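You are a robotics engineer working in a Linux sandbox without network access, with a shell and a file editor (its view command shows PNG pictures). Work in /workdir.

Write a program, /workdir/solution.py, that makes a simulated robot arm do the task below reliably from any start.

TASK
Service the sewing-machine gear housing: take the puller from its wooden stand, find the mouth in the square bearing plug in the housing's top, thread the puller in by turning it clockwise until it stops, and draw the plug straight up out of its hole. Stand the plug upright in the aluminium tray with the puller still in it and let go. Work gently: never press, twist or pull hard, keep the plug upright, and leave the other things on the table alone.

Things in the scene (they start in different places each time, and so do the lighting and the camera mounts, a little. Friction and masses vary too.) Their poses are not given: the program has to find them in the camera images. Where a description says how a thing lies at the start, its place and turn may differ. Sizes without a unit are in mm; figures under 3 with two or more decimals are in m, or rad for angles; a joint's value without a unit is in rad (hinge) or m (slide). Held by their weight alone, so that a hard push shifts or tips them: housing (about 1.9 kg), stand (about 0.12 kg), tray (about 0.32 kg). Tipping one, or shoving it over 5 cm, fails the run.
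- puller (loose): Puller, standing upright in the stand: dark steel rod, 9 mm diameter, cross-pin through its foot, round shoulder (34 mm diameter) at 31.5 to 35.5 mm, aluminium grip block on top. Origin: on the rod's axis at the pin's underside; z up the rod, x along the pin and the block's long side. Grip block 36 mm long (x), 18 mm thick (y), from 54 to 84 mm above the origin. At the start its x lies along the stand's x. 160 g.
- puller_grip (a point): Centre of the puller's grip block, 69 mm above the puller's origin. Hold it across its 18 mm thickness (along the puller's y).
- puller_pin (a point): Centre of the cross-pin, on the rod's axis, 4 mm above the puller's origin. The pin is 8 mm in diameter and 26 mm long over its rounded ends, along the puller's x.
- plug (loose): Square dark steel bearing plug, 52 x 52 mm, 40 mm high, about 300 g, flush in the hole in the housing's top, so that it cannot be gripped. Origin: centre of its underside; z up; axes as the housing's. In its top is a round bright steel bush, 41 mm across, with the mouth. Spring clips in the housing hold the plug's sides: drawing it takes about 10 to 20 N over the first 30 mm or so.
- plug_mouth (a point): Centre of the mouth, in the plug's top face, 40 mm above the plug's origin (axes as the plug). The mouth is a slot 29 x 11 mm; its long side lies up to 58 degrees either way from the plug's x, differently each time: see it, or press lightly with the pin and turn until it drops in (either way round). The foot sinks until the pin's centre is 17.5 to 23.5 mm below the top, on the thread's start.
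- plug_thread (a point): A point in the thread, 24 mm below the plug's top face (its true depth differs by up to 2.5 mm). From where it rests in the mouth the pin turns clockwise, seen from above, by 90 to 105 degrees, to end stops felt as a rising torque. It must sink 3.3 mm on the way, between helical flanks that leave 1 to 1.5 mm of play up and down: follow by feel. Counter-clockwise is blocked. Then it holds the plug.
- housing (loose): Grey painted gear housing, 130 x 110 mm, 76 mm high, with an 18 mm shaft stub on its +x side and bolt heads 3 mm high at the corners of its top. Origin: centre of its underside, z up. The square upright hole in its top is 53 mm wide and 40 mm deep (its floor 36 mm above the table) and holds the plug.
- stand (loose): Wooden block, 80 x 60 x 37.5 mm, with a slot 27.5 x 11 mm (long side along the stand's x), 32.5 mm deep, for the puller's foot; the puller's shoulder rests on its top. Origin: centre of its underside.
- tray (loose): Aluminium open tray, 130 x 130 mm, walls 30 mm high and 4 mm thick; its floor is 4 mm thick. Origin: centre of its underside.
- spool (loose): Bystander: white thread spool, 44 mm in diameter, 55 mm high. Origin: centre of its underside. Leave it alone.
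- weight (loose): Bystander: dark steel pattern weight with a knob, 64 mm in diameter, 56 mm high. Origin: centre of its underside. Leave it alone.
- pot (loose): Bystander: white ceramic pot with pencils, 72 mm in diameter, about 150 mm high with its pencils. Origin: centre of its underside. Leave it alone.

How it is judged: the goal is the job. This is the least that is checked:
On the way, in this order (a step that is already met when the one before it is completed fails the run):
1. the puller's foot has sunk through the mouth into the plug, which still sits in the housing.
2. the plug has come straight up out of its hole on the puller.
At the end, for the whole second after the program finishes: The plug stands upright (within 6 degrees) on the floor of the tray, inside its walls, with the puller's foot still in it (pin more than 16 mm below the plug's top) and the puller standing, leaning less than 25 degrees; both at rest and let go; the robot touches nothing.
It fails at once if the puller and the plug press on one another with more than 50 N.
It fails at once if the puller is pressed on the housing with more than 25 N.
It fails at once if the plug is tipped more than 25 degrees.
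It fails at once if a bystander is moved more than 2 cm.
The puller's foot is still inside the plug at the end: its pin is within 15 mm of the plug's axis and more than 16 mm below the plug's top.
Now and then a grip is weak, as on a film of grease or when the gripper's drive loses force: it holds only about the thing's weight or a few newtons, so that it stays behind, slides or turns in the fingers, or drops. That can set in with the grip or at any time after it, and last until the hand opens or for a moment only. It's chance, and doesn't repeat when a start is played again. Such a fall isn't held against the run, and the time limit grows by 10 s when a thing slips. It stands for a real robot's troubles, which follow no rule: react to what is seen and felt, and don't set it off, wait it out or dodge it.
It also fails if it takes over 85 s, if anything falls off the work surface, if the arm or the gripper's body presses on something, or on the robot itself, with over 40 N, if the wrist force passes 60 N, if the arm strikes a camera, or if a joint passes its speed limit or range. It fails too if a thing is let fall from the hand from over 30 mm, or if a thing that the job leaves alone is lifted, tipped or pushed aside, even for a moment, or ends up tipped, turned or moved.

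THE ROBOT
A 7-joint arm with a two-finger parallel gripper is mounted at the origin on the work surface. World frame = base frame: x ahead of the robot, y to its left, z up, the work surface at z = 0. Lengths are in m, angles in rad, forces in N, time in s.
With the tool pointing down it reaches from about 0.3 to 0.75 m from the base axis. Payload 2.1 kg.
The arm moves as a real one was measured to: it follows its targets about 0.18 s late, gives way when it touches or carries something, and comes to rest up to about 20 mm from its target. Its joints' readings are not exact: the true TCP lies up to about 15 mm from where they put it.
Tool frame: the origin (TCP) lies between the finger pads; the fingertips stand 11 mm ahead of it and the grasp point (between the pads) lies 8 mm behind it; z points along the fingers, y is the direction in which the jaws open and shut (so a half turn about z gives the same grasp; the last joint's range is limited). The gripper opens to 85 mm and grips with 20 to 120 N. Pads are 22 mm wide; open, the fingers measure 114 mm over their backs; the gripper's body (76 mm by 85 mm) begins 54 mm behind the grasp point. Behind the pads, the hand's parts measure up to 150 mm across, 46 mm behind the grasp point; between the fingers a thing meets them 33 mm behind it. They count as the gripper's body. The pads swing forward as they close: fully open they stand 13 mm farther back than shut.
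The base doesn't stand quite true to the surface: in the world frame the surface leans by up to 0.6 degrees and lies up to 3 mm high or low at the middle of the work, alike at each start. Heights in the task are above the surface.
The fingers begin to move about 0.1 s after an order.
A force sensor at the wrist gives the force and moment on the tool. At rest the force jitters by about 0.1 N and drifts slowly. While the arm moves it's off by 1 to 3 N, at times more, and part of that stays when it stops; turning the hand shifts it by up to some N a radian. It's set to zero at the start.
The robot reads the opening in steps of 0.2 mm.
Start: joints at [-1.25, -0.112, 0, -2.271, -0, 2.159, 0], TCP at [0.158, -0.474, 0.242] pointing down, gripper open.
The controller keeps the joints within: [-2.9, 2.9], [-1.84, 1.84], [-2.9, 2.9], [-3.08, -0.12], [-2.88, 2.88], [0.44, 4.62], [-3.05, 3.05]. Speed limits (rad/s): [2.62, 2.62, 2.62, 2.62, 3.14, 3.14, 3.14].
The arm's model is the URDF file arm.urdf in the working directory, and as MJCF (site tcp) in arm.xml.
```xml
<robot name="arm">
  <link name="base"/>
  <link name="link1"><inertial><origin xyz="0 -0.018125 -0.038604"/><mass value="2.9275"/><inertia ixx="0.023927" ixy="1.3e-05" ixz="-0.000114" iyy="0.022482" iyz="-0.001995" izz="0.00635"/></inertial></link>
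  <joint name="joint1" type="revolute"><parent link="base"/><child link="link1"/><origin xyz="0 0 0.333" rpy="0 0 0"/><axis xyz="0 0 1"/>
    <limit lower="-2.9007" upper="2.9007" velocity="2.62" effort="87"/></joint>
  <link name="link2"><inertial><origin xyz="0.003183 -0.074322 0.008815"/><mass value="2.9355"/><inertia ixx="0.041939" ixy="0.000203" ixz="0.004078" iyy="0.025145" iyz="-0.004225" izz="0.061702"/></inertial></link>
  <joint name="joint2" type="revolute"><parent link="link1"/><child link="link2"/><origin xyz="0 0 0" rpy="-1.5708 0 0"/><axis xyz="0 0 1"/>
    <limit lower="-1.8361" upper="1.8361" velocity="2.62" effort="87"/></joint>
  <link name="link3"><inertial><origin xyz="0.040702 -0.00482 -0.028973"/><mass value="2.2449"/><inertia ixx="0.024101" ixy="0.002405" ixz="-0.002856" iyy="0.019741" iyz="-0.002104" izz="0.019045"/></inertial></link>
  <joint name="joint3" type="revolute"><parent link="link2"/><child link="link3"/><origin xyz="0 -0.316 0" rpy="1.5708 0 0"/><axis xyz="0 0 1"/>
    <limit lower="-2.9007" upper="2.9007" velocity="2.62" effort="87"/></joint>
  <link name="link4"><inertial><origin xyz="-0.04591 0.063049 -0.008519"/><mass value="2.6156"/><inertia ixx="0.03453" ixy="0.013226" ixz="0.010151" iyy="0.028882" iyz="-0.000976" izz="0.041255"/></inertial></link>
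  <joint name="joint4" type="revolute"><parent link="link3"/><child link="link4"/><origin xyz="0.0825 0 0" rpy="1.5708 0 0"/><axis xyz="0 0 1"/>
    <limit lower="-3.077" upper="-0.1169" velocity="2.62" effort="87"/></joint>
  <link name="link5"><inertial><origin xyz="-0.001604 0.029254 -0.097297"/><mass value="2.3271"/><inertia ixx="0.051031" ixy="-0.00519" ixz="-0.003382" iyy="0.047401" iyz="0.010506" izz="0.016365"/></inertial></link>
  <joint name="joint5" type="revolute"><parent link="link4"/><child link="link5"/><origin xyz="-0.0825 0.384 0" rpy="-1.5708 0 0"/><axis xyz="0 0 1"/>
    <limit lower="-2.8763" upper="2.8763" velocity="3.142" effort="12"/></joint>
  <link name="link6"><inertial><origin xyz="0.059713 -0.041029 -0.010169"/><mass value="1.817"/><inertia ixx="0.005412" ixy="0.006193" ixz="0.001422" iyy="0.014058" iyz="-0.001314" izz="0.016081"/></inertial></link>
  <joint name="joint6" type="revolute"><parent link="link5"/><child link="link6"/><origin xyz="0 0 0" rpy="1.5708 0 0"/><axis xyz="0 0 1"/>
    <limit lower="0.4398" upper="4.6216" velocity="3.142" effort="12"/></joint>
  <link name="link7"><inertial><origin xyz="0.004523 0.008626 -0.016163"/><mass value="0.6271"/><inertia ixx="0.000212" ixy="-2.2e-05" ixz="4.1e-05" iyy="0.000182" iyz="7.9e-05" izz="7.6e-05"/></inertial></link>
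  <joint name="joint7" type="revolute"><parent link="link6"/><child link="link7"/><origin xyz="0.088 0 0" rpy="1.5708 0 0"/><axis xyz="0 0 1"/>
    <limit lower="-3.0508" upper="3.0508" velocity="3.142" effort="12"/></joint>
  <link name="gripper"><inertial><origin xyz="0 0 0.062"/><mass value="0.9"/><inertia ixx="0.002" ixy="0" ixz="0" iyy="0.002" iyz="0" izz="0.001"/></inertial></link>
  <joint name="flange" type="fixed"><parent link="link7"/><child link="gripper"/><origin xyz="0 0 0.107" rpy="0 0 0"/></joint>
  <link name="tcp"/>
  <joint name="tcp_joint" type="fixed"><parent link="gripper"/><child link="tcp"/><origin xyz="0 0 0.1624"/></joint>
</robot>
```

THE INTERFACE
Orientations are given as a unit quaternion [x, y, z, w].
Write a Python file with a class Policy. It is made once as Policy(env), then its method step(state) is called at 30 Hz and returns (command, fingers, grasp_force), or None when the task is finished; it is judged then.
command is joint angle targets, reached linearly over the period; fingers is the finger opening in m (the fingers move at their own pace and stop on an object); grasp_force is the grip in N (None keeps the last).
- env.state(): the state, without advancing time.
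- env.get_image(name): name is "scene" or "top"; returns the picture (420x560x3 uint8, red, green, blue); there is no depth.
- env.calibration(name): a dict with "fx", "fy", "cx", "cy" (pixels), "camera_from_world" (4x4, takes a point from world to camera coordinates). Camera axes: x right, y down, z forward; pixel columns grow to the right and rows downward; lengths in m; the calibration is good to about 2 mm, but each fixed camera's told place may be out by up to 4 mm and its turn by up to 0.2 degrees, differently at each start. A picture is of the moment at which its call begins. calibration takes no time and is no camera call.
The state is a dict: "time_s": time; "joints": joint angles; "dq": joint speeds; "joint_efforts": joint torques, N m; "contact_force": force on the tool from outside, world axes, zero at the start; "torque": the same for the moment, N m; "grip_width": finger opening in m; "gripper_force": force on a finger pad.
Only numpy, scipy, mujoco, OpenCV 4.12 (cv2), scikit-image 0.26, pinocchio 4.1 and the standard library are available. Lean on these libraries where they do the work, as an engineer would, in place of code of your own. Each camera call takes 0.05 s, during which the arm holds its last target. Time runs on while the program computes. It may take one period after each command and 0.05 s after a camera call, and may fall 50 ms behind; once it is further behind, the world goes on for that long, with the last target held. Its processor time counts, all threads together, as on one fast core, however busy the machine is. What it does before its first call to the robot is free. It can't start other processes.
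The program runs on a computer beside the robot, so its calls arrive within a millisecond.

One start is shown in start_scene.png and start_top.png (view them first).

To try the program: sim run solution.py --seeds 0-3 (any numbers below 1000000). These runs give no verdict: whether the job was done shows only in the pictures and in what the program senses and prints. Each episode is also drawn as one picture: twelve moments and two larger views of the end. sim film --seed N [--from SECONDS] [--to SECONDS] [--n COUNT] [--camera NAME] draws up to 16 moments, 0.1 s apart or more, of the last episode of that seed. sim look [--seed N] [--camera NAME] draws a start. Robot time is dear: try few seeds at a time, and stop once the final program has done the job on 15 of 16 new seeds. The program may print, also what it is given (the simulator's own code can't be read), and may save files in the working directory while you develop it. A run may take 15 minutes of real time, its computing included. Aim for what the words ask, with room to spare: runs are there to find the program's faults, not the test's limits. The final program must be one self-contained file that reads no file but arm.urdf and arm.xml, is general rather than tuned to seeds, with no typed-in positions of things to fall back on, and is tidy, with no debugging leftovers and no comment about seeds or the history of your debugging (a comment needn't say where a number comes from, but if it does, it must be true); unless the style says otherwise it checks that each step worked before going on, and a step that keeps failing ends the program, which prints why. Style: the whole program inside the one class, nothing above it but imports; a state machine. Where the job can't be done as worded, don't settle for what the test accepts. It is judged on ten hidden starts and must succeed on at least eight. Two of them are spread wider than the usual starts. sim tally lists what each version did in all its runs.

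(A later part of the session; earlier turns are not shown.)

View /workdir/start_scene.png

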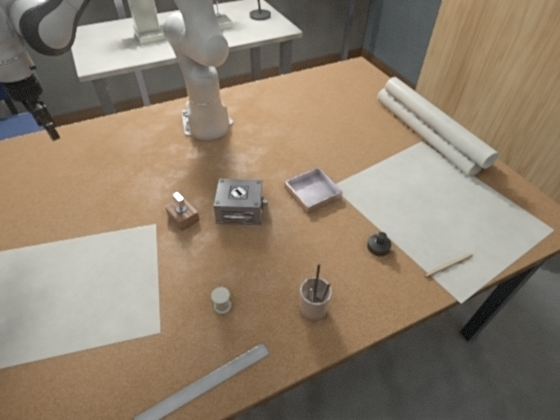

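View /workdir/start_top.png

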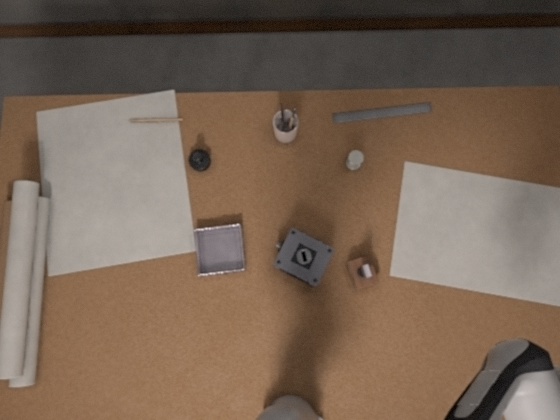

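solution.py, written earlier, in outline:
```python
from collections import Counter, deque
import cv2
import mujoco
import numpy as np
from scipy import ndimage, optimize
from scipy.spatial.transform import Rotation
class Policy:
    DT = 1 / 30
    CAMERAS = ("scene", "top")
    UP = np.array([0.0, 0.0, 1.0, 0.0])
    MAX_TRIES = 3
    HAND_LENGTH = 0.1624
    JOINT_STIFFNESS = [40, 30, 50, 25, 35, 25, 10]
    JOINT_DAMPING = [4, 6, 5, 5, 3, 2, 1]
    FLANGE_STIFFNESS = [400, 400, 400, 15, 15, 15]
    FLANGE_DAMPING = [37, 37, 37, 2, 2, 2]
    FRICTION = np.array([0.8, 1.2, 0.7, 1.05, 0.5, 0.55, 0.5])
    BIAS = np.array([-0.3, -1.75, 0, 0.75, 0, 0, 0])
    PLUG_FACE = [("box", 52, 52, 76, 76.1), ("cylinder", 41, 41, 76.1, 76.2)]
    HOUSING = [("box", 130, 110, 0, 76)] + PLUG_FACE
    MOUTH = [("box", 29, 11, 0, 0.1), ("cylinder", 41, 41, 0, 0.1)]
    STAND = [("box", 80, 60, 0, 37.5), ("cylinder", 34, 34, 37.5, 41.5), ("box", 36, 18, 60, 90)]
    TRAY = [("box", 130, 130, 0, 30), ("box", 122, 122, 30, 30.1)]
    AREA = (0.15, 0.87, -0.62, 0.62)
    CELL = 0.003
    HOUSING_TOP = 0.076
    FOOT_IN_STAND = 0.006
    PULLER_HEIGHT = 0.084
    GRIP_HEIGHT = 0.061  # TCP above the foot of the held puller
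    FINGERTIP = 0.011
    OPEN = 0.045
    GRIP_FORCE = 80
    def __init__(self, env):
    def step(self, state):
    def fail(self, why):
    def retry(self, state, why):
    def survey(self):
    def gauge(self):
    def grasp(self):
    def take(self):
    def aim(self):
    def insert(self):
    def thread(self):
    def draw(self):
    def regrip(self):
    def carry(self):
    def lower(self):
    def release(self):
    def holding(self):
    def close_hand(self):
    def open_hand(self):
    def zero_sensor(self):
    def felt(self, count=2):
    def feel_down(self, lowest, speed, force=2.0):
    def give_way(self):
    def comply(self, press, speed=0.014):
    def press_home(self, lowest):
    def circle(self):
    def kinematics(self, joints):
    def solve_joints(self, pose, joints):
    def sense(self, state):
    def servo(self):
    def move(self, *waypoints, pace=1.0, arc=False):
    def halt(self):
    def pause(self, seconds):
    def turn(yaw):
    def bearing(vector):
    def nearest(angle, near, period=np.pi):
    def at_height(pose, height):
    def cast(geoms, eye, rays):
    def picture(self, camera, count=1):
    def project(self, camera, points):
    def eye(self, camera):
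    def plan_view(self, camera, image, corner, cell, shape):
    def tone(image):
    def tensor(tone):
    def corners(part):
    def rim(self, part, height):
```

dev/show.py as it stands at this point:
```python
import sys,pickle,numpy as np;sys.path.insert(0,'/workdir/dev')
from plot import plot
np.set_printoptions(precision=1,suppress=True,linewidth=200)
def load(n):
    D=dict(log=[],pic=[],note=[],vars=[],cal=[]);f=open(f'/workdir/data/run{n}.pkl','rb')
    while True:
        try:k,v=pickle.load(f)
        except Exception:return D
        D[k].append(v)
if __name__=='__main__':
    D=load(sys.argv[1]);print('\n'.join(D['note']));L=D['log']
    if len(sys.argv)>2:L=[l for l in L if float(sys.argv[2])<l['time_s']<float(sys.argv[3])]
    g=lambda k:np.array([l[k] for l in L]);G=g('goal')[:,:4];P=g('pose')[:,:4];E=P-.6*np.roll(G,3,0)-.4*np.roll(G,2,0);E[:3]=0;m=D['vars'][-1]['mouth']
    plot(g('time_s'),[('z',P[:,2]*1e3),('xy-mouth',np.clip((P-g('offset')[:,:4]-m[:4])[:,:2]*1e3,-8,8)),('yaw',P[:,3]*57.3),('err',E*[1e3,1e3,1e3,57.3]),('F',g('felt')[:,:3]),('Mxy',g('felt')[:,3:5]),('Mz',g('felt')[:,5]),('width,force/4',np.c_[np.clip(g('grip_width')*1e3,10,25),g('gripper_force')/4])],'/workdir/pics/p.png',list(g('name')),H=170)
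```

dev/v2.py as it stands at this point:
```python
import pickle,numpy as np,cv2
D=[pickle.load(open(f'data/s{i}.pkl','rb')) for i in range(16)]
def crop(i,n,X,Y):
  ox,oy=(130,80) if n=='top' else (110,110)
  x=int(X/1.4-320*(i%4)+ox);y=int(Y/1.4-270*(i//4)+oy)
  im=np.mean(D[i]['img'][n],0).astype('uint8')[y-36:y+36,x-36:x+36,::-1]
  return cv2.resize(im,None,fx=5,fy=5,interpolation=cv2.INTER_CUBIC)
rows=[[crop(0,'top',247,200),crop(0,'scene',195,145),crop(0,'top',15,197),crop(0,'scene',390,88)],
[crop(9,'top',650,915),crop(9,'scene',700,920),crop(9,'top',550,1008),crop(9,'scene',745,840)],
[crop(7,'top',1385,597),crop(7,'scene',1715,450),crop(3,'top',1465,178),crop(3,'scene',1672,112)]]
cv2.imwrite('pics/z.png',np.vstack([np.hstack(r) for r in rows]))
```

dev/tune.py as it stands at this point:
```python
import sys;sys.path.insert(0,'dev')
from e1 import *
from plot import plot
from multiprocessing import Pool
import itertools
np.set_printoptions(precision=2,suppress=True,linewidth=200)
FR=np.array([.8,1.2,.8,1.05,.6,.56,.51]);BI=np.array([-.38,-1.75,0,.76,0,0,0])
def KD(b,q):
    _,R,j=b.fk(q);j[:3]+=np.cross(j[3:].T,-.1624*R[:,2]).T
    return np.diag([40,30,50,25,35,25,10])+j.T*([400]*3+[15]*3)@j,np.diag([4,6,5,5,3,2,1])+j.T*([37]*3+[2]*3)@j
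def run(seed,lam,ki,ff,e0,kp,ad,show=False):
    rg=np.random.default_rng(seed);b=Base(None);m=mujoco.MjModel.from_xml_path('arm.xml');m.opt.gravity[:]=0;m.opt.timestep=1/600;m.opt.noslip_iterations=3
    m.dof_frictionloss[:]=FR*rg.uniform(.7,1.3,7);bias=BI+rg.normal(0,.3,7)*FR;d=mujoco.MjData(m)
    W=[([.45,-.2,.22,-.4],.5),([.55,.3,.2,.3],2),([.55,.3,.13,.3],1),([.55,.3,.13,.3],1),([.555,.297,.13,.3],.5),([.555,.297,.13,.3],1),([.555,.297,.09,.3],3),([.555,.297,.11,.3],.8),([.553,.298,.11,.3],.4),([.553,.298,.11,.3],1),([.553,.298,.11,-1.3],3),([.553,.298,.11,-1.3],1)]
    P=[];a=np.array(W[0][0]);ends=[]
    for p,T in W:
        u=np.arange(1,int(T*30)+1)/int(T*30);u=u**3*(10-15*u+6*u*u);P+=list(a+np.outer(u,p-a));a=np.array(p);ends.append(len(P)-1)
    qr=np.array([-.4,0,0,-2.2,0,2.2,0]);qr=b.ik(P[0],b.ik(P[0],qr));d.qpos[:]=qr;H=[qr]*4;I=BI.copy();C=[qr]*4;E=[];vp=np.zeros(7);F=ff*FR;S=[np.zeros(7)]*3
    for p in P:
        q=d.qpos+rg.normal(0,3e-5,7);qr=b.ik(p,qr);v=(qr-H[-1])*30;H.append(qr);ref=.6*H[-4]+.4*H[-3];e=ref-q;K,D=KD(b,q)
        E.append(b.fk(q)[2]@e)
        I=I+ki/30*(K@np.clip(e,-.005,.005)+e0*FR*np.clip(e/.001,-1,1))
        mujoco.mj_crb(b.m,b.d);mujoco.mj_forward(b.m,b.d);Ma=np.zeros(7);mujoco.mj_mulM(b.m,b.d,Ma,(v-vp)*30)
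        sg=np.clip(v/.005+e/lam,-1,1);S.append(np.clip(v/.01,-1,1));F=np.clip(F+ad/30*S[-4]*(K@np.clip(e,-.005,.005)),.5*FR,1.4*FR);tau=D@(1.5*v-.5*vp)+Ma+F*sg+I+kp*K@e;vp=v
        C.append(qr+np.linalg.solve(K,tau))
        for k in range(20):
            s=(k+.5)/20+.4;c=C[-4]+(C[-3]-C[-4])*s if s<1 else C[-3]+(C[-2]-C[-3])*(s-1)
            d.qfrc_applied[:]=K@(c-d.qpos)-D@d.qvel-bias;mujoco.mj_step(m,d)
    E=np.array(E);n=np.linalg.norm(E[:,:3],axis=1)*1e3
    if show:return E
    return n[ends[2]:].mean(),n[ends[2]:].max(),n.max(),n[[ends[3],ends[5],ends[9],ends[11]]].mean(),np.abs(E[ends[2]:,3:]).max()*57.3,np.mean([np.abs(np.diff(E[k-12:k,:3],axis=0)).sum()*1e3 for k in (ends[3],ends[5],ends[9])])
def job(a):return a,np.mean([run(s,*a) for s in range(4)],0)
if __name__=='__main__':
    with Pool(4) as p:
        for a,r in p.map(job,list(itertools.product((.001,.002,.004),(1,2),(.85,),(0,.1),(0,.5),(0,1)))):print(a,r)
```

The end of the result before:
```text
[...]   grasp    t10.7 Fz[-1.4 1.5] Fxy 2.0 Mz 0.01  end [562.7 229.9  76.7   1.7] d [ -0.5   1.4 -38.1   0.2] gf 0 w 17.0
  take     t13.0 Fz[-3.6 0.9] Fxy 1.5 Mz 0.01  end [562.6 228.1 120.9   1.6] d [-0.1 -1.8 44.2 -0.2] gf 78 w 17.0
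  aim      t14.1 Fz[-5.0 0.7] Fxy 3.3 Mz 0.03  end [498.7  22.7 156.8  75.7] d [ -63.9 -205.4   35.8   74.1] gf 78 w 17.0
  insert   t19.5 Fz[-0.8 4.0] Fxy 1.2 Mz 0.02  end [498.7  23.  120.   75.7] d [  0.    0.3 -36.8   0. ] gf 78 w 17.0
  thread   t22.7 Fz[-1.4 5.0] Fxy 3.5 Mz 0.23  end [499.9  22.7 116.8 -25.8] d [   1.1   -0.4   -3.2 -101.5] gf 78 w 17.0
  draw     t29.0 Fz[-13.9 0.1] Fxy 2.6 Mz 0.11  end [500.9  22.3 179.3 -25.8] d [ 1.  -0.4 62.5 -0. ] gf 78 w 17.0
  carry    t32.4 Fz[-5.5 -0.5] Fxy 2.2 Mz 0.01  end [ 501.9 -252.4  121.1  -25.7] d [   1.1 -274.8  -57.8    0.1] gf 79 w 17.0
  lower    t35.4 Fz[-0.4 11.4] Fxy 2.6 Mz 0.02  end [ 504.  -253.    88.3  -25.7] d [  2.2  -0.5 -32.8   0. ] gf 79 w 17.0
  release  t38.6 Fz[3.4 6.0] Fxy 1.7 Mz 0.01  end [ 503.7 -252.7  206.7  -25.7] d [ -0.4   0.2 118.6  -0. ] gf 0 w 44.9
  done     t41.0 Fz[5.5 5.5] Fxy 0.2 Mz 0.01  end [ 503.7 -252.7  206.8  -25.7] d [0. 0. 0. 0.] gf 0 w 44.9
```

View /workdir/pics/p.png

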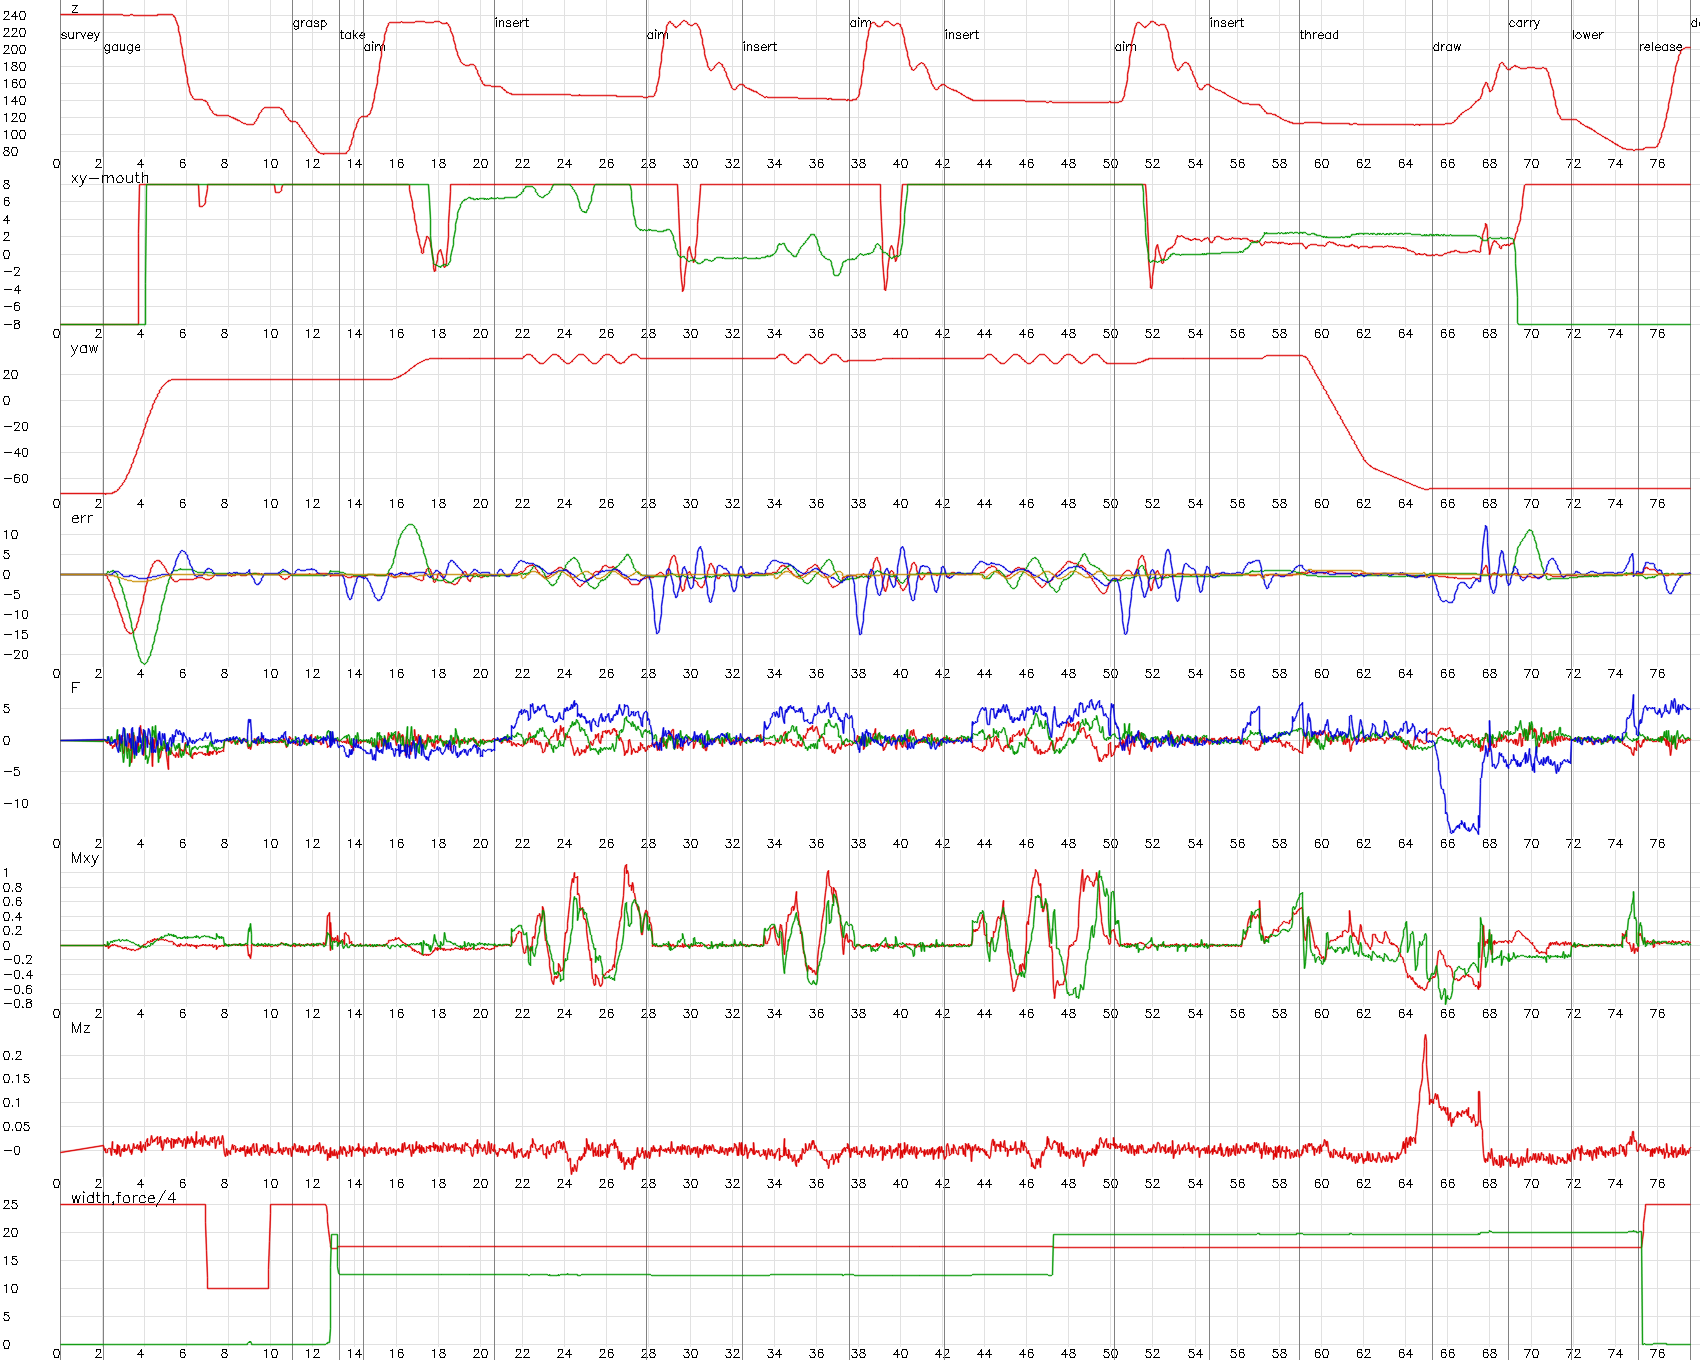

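```bash
cd /workdir; cat > dev/off.py <<'E'
import sys;sys.path[:0]=['/workdir','/workdir/dev']
from show import *
import cv2
from solution import Policy
class Env:
    def __init__(s,cal,st):s.cal=cal;s.st=st;s.im={}
    def calibration(s,n):return s.cal[n]
    def state(s):return s.st
    def get_image(s,n):return s.im[n]
def mk(n):
    D=load(n);P=Policy(Env(D['cal'][0],D['log'][0]));P.backdrop=np.float32(D['pic'][0]['im']);return D,P
def put(P,p):
    P.sense(p['state']);P.offset=p['offset'].copy();P.env.im[p['cam']]=p['im']
def crop(P,im,x,r=32,k=4,cam='scene'):
    return cv2.resize(cv2.getRectSubPix(im,(2*r+1,)*2,tuple(P.project(cam,x).round()))[...,::-1],None,fx=k,fy=k,interpolation=cv2.INTER_CUBIC)
E
cat > dev/t4.py <<'E'
from off import *
rows=[]
for n in range(4):
    D,P=mk(n);ps=[p for p in D['pic'] if p['name'] not in('survey','gauge')]
    rows.append(np.hstack([crop(P,p['im'],(p['pose']-p['offset'])[:3]-[0,0,.03 if p['name']!='release' else .15]) for p in ps[:3]+ps[-3:]]))
cv2.imwrite('pics/z.png',np.vstack(rows))
E
python3 dev/t4.py
python3 - <<'E'
s=open('/workdir/dev/tune.py').read()
s=s.replace("kp,ad,show","kp,ad,pr,pr2,show").replace("H=[qr]*4","H=[qr]*6").replace("v=(qr-H[-1])*30;H.append(qr);ref=.6*H[-4]+.4*H[-3];e=ref-q","H.append(qr);v=(H[-1]-H[-3])*15;ref=.6*H[-5]+.4*H[-4];e=ref-q;ed=(H[-4]-H[-5])*30-d.qvel+rg.normal(0,.002,7)")
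s=s.replace("(v-vp)*30)","(H[-1]-2*H[-2]+H[-3])*900*.9)").replace("D@(1.5*v-.5*vp)","D@v").replace("kp*K@e;","kp*K@(e+pr*ed);").replace("+e/lam","+(e+pr2*ed)/lam").replace("C.append(qr+","C.append(H[-2]+")
s=s.replace("-D@d.qvel-bias","-D@d.qvel-bias+(len(E)>200)*8*Jz").replace("E.append(b.fk(q)[2]@e)","E.append(b.fk(q)[2]@e);Jz=b.fk(q)[2][2]")
s=s.replace("product((.001,.002,.004),(1,2),(.85,),(0,.1),(0,.5),(0,1))","product((.0015,),(2,),(.9,1.1),(0,),(.5,.8),(1,),(0,.1,.15),(0,.04,.09))")
open('/workdir/dev/tune.py','w').write(s)
E
OMP_NUM_THREADS=1 python3 dev/tune.py
```

View /workdir/pics/z.png

```text
(0.0015, 2, 0.9, 0, 0.5, 1, 0, 0) [ 1.27 10.45 10.45  0.27  0.71  1.79]
(0.0015, 2, 0.9, 0, 0.5, 1, 0, 0.04) [ 1.2  10.47 10.47  0.2   0.71  0.83]
(0.0015, 2, 0.9, 0, 0.5, 1, 0, 0.09) [ 1.18 10.44 10.44  0.19  0.68  0.84]
(0.0015, 2, 0.9, 0, 0.5, 1, 0.1, 0) [1.25 9.73 9.73 0.32 0.61 1.35]
(0.0015, 2, 0.9, 0, 0.5, 1, 0.1, 0.04) [1.18 9.72 9.72 0.2  0.61 0.85]
(0.0015, 2, 0.9, 0, 0.5, 1, 0.1, 0.09) [1.19 9.72 9.72 0.21 0.59 0.86]
(0.0015, 2, 0.9, 0, 0.5, 1, 0.15, 0) [1.22 9.46 9.46 0.29 0.58 1.29]
(0.0015, 2, 0.9, 0, 0.5, 1, 0.15, 0.04) [1.17 9.46 9.46 0.19 0.58 0.93]
(0.0015, 2, 0.9, 0, 0.5, 1, 0.15, 0.09) [1.22 9.47 9.47 0.26 0.56 1.45]
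(0.0015, 2, 0.9, 0, 0.8, 1, 0, 0) [1.31 9.32 9.32 0.34 0.67 2.78]
(0.0015, 2, 0.9, 0, 0.8, 1, 0, 0.04) [1.13 9.33 9.33 0.24 0.66 1.16]
(0.0015, 2, 0.9, 0, 0.8, 1, 0, 0.09) [1.09 9.32 9.32 0.21 0.63 0.84]
(0.0015, 2, 0.9, 0, 0.8, 1, 0.1, 0) [1.14 8.4  8.4  0.33 0.56 2.21]
(0.0015, 2, 0.9, 0, 0.8, 1, 0.1, 0.04) [1.06 8.4  8.4  0.19 0.56 1.75]
(0.0015, 2, 0.9, 0, 0.8, 1, 0.1, 0.09) [1.07 8.4  8.4  0.21 0.55 1.68]
(0.0015, 2, 0.9, 0, 0.8, 1, 0.15, 0) [1.12 8.06 8.06 0.3  0.53 1.94]
(0.0015, 2, 0.9, 0, 0.8, 1, 0.15, 0.04) [1.2  8.06 8.06 0.44 0.53 2.54]
(0.0015, 2, 0.9, 0, 0.8, 1, 0.15, 0.09) [1.25 8.06 8.06 0.42 0.52 2.91]
(0.0015, 2, 1.1, 0, 0.5, 1, 0, 0) [ 1.36 10.47 10.47  0.32  0.74  1.75]
(0.0015, 2, 1.1, 0, 0.5, 1, 0, 0.04) [ 1.27 10.49 10.49  0.23  0.74  0.83]
(0.0015, 2, 1.1, 0, 0.5, 1, 0, 0.09) [ 1.28 10.37 10.37  0.26  0.7   0.85]
(0.0015, 2, 1.1, 0, 0.5, 1, 0.1, 0) [1.31 9.71 9.71 0.3  0.63 1.64]
(0.0015, 2, 1.1, 0, 0.5, 1, 0.1, 0.04) [1.23 9.71 9.71 0.19 0.63 0.83]
(0.0015, 2, 1.1, 0, 0.5, 1, 0.1, 0.09) [1.24 9.71 9.71 0.2  0.61 0.92]
(0.0015, 2, 1.1, 0, 0.5, 1, 0.15, 0) [1.28 9.45 9.45 0.25 0.6  1.34]
(0.0015, 2, 1.1, 0, 0.5, 1, 0.15, 0.04) [1.23 9.44 9.44 0.21 0.6  0.84]
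(0.0015, 2, 1.1, 0, 0.5, 1, 0.15, 0.09) [1.29 9.46 9.46 0.23 0.58 1.47]
(0.0015, 2, 1.1, 0, 0.8, 1, 0, 0) [1.36 9.29 9.29 0.41 0.69 2.61]
(0.0015, 2, 1.1, 0, 0.8, 1, 0, 0.04) [1.15 9.28 9.28 0.21 0.69 1.16]
(0.0015, 2, 1.1, 0, 0.8, 1, 0, 0.09) [1.1  9.25 9.25 0.18 0.66 0.84]
(0.0015, 2, 1.1, 0, 0.8, 1, 0.1, 0) [1.18 8.38 8.38 0.28 0.58 2.04]
(0.0015, 2, 1.1, 0, 0.8, 1, 0.1, 0.04) [1.12 8.36 8.36 0.19 0.58 1.54]
(0.0015, 2, 1.1, 0, 0.8, 1, 0.1, 0.09) [1.17 8.37 8.37 0.31 0.57 2.01]
(0.0015, 2, 1.1, 0, 0.8, 1, 0.15, 0) [1.16 8.07 8.07 0.26 0.55 1.78]
(0.0015, 2, 1.1, 0, 0.8, 1, 0.15, 0.04) [1.24 8.04 8.04 0.38 0.55 2.39]
(0.0015, 2, 1.1, 0, 0.8, 1, 0.15, 0.09) [1.32 8.05 8.05 0.39 0.53 3.13]
```

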